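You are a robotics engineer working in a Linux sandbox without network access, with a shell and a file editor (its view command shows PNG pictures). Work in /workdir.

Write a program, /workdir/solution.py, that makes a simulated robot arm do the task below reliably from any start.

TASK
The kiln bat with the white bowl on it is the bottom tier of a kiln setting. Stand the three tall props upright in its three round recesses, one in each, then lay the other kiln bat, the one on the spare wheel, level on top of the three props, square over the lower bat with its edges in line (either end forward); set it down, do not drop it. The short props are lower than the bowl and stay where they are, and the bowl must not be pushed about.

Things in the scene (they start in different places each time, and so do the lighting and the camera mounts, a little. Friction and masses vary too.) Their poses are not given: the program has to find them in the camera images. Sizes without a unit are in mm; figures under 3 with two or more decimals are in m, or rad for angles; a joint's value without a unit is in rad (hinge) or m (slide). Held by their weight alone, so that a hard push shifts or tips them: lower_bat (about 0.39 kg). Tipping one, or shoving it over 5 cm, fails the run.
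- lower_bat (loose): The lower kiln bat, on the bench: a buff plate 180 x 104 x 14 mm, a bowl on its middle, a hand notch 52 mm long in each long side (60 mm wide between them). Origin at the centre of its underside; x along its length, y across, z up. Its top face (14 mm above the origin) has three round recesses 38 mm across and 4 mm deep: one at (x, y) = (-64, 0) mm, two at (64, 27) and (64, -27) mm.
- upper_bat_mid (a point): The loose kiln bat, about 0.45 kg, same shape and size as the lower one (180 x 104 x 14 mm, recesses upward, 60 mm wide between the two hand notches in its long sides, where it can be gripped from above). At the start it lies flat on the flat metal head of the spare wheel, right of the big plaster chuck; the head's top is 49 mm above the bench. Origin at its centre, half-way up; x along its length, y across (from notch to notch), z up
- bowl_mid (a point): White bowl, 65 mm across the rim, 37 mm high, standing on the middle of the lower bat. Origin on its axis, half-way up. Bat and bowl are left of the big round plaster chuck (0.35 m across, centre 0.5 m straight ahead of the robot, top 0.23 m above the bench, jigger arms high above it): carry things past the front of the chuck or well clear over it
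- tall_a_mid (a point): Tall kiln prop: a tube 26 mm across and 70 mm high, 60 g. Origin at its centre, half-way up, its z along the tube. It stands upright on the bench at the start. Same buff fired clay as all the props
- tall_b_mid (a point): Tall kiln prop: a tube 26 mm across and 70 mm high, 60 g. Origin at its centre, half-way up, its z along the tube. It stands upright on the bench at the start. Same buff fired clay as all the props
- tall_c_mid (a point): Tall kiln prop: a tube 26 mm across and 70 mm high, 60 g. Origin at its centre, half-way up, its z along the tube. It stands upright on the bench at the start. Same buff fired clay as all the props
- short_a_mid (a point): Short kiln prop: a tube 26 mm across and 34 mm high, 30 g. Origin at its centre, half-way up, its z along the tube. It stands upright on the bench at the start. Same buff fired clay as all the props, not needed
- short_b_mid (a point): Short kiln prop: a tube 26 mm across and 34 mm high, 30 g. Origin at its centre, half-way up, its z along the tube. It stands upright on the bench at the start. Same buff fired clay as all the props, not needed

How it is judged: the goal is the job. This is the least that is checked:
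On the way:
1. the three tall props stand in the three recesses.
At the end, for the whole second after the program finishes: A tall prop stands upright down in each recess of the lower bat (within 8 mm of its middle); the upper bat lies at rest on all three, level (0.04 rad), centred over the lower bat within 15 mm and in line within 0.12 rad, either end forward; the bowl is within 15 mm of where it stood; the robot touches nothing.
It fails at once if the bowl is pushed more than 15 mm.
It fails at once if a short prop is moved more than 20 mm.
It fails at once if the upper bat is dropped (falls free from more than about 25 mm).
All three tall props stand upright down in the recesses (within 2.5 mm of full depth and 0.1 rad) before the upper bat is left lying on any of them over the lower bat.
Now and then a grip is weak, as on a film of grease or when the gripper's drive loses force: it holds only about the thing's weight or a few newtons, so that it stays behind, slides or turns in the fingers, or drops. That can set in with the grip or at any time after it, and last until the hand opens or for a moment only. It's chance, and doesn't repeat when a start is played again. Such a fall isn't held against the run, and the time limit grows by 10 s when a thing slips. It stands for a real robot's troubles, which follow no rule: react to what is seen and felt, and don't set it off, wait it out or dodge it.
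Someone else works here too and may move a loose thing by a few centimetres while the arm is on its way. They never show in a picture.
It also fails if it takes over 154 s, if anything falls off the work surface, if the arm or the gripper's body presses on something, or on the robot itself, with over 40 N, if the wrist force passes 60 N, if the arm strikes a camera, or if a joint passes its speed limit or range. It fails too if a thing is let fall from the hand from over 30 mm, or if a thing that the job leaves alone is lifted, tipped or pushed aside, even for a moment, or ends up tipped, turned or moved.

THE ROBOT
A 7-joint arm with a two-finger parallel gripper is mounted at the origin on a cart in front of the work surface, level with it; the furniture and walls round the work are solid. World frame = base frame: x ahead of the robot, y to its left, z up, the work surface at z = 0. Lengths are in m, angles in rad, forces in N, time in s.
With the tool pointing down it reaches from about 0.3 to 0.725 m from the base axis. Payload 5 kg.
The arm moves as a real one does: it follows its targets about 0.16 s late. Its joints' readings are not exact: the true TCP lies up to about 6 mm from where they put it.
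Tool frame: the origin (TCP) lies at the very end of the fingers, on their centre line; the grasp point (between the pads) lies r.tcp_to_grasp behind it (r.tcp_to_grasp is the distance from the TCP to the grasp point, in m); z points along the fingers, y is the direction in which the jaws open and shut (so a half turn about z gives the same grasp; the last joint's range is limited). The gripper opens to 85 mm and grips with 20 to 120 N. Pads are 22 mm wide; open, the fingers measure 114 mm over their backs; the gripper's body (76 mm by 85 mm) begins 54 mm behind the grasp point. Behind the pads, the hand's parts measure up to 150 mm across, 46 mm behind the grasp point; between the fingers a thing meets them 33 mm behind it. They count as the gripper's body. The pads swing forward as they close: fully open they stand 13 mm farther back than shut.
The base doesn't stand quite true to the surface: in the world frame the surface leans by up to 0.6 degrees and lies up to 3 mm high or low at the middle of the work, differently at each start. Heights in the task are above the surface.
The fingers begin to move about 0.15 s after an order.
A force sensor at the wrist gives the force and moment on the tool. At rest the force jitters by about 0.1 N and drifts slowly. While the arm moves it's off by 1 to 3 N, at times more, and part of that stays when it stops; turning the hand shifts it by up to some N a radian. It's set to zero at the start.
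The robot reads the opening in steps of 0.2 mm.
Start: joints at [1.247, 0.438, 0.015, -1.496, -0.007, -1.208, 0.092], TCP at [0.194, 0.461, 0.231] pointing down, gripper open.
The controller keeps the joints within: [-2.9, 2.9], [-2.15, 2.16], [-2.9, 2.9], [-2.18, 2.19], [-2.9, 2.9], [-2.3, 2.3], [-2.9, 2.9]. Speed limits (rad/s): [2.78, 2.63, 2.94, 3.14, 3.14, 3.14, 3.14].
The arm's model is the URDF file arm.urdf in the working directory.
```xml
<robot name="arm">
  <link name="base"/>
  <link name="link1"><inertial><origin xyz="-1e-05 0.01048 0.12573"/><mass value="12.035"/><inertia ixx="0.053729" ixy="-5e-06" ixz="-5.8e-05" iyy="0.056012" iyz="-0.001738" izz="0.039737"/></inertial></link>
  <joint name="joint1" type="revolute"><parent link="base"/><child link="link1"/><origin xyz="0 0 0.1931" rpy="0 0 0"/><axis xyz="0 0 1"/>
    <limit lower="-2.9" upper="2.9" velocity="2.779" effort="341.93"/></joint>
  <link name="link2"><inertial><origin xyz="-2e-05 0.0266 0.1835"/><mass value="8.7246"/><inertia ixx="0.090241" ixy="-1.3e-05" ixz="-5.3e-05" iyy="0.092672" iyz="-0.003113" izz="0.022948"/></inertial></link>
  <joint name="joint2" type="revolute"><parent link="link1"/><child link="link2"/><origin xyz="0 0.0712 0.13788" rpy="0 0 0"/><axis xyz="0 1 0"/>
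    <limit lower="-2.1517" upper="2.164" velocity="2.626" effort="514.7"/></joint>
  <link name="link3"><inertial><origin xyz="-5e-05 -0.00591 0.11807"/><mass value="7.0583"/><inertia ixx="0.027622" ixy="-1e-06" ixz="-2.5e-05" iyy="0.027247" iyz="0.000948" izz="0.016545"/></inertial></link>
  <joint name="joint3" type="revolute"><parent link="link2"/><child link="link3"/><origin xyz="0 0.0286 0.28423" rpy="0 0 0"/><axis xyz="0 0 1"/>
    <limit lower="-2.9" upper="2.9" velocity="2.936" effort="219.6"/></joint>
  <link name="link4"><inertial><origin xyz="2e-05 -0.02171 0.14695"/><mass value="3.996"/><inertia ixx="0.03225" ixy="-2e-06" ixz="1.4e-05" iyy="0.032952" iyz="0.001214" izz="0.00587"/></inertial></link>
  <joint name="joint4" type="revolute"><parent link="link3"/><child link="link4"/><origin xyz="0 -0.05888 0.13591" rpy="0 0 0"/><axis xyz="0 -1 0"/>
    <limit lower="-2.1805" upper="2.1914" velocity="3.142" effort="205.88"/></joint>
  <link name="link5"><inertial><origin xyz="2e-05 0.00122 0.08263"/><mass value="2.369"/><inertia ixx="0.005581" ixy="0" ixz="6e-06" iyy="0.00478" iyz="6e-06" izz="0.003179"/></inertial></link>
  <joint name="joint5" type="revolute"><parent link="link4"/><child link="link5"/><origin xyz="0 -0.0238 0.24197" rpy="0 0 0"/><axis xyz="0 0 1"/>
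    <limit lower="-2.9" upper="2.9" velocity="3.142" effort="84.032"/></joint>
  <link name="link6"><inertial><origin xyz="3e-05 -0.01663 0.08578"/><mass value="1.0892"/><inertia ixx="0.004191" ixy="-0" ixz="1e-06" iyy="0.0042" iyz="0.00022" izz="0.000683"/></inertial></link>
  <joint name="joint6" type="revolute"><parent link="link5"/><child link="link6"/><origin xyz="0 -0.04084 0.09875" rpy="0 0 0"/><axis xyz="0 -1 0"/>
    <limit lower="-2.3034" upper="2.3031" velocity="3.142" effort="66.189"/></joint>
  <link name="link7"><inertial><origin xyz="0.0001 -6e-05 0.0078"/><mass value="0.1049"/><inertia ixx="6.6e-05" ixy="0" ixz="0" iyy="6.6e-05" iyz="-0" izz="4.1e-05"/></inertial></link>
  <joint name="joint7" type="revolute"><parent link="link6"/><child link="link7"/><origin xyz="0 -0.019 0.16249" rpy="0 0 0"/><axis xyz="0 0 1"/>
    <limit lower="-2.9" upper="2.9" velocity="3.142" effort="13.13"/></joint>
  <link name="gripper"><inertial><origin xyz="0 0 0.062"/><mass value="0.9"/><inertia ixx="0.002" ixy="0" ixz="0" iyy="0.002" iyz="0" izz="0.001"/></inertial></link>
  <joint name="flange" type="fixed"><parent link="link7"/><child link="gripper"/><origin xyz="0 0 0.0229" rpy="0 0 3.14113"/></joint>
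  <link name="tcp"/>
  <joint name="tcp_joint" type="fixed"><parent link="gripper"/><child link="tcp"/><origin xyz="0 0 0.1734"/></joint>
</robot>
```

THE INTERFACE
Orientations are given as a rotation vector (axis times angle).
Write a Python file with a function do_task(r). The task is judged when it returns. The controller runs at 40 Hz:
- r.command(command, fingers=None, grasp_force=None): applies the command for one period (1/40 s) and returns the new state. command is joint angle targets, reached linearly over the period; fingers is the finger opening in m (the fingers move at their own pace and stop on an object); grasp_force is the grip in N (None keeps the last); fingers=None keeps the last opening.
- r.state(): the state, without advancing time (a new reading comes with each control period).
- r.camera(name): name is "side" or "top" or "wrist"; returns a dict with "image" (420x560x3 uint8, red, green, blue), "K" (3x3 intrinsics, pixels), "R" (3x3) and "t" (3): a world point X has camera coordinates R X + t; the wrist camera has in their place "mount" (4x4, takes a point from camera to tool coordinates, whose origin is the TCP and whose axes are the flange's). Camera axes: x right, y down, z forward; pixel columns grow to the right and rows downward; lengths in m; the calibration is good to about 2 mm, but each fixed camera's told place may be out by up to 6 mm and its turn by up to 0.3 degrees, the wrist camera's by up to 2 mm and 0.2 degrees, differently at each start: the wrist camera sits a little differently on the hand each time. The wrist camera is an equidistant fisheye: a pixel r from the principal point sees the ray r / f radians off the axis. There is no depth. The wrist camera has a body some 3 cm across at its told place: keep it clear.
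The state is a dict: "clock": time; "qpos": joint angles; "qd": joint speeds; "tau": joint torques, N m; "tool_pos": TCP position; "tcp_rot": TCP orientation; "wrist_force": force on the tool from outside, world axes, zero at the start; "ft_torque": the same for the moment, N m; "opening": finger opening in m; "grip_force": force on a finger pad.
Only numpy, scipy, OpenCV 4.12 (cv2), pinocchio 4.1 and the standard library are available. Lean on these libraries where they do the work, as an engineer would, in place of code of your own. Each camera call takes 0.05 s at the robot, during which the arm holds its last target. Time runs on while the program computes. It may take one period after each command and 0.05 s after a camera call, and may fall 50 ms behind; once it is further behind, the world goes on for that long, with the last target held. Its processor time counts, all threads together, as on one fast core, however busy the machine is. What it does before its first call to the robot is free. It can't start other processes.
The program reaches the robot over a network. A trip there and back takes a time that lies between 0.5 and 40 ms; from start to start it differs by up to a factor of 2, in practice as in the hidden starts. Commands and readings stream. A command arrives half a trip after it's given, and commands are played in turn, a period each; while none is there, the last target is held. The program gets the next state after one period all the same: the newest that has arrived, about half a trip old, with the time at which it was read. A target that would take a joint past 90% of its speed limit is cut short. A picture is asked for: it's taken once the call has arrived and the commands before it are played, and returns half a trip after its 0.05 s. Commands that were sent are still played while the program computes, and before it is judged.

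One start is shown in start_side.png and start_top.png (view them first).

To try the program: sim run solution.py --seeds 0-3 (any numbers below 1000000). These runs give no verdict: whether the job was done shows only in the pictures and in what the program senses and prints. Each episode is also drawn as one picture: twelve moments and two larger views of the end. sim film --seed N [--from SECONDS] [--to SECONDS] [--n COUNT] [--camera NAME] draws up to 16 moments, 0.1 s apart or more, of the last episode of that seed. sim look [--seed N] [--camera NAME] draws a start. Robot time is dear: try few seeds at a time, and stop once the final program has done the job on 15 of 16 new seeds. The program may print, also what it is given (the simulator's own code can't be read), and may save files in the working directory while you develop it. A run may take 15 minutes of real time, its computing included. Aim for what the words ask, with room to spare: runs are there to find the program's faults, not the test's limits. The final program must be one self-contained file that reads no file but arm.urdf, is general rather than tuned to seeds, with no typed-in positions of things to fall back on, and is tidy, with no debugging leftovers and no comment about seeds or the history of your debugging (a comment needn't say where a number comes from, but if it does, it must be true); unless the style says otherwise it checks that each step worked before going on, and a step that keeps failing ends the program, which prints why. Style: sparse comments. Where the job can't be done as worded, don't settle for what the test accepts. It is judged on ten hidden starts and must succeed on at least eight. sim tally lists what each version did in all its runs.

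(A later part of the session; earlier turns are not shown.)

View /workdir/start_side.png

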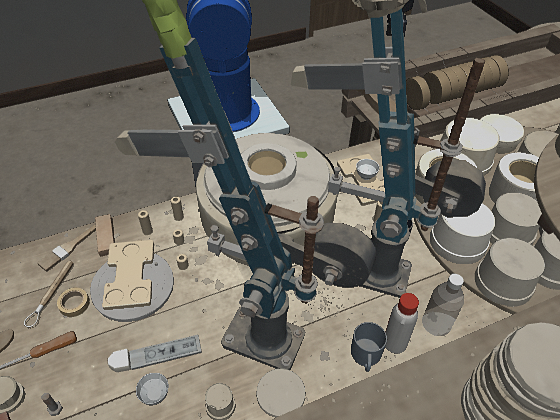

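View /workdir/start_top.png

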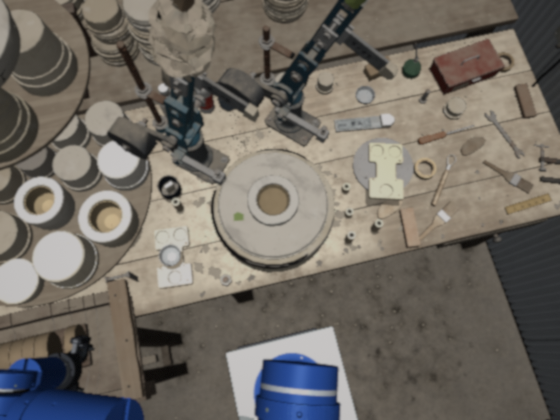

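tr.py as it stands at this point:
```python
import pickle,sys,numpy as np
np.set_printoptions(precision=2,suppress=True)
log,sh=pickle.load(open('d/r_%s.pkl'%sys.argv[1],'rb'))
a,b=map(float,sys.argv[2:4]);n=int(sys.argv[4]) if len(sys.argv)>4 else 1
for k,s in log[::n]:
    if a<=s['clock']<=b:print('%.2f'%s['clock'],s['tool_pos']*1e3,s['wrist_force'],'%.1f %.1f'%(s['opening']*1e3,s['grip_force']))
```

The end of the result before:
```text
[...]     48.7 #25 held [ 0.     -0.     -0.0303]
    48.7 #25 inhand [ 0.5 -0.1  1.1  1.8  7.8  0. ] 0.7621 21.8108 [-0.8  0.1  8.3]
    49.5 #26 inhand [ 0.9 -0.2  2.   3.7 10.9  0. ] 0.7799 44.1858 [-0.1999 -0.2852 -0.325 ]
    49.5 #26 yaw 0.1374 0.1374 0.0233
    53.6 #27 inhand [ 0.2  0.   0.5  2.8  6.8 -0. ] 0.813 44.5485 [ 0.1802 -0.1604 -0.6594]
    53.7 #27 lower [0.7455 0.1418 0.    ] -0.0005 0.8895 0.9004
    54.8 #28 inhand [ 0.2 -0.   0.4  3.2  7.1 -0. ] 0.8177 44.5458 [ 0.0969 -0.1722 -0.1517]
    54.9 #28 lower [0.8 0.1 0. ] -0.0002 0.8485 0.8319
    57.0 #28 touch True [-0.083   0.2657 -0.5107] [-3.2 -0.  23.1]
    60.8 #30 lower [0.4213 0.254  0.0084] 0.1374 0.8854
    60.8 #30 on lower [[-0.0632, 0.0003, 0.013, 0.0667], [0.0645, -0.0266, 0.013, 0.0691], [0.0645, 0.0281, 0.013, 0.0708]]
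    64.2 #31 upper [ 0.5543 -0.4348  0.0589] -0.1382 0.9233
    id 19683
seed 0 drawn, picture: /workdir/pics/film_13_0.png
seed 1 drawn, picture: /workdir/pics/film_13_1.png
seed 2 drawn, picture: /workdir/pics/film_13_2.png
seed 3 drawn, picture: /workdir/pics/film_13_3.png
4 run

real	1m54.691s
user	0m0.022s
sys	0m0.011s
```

```bash
cd /workdir; python3 tr.py 85117 77.3 78.9 2; echo; python3 tr.py 19683 64.3 65; python3 - <<'E'
import pickle,glob,cv2,numpy as np
I=[]
for f in sorted(glob.glob('d/p0*'))[:2]:
    c=pickle.load(open(f,'rb'))[1]
    I.append(np.hstack([cv2.resize(c[n]['image'][y:y+100,x:x+150,::-1],None,fx=6,fy=6,interpolation=cv2.INTER_CUBIC) for n,x,y in(('top',270,0),('side',100,90))]))
cv2.imwrite('b.png',np.vstack(I))
E
sim film --seed 3 --from 63.5 --to 64.6 --n 2 --camera side
```

View /workdir/pics/film_13_3.png

View /workdir/b.png

```text
77.33 [ 549.5  -417.9    38.69] [ 0.52 -0.97  0.51] 78.0 0.0
77.38 [ 549.51 -417.91   38.45] [ 0.79 -0.78  2.23] 78.0 1.1
77.42 [ 549.51 -417.92   38.39] [-0.04  0.63 10.51] 78.0 5.0
77.47 [ 549.51 -417.91   38.38] [ 0.26  0.57 10.73] 78.0 5.2
77.53 [ 549.51 -417.91   38.38] [-0.05  0.49 10.8 ] 78.0 5.2
77.58 [ 549.51 -417.91   38.38] [ 0.15  0.59 10.92] 78.0 5.2
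77.62 [ 549.51 -417.92   38.38] [ 0.08  0.47 10.86] 78.0 5.2
77.67 [ 549.51 -417.92   38.38] [ 0.13  0.42 10.88] 78.0 5.2
77.72 [ 549.51 -417.91   38.38] [ 0.04  0.32 10.83] 78.0 5.2
77.78 [ 549.51 -417.91   38.38] [ 0.17  0.48 10.68] 78.0 5.2
77.83 [ 549.5  -417.92   38.38] [ 0.19  0.56 11.06] 78.0 5.2
77.88 [ 549.51 -417.91   38.38] [ 0.43  0.52 10.69] 78.0 5.2
77.92 [ 549.47 -417.88   38.4 ] [ 4.16 -2.56  8.1 ] 78.0 3.9
77.97 [ 549.47 -417.89   38.39] [ 4.26 -2.54  8.6 ] 78.0 4.0
78.03 [ 549.47 -417.88   38.4 ] [ 4.22 -2.56  8.31] 78.0 4.0
78.08 [ 549.47 -417.88   38.39] [ 4.2  -2.44  8.25] 78.0 4.0
78.12 [ 549.47 -417.88   38.4 ] [ 4.3  -2.66  8.33] 78.0 4.0
78.17 [ 549.46 -417.89   38.4 ] [ 3.99 -2.42  8.31] 78.0 4.0
78.22 [ 549.43 -417.92   38.74] [ 5.26  1.24 35.18] 76.8 17.1
78.28 [ 549.38 -417.91   39.01] [-1.6  -5.89 51.53] 75.8 26.9
78.33 [ 549.43 -417.85   39.37] [ 1.22  7.2  42.31] 74.8 21.0
78.38 [ 549.27 -418.05   39.59] [-3.61 -8.22 48.79] 74.0 24.5
78.42 [ 549.26 -418.11   39.73] [-2.02 -2.66 37.29] 73.6 18.3
78.47 [ 549.25 -418.12   39.73] [-1.68 -2.07 37.08] 73.6 18.5
78.53 [ 549.25 -418.13   39.73] [-1.49 -2.03 37.16] 73.6 18.4
78.58 [ 549.25 -418.13   39.73] [-1.34 -1.83 37.09] 73.6 18.4
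78.62 [ 549.25 -418.13   39.74] [-1.79 -1.96 36.96] 73.6 18.4
78.67 [ 549.25 -418.13   39.74] [-1.61 -2.   36.91] 73.6 18.4
78.72 [ 549.25 -418.12   39.74] [-1.67 -1.68 37.13] 73.6 18.4
78.78 [ 549.25 -418.12   39.73] [-1.58 -1.8  36.92] 73.6 18.4
78.83 [ 549.25 -418.12   39.74] [-1.6  -1.97 36.96] 73.6 18.4
78.88 [ 549.15 -417.88   39.4 ] [ 1.09 -0.99  0.69] 77.7 0.0

64.32 [ 519.56 -432.7   133.96] [ 0.21 -0.42 -0.03] 78.0 0.0
64.34 [ 519.53 -432.78  134.01] [ 0.47 -0.25 -0.12] 78.0 0.0
64.37 [ 519.55 -432.84  134.05] [ 0.21 -0.17 -0.15] 78.0 0.0
64.39 [ 519.62 -432.89  134.12] [ 0.29 -0.15 -0.1 ] 78.0 0.0
64.42 [ 519.76 -433.    134.25] [-0.07 -0.2  -0.11] 78.0 0.0
64.44 [ 520.04 -433.21  134.43] [-0.28  0.06  0.58] 78.0 0.0
64.47 [ 520.45 -433.5   134.38] [0.21 0.32 0.52] 78.0 0.0
64.49 [ 521.01 -433.92  133.94] [-0.27  0.36  0.87] 78.0 0.0
64.52 [ 521.73 -434.44  132.9 ] [-0.06  0.19  1.4 ] 78.0 0.0
64.54 [ 522.64 -435.03  131.14] [ 0.18 -0.11  1.45] 78.0 0.0
64.57 [ 523.87 -435.49  128.54] [ 0.12 -0.32  1.27] 78.0 0.0
picture: /workdir/pics/part_0_3.png
```

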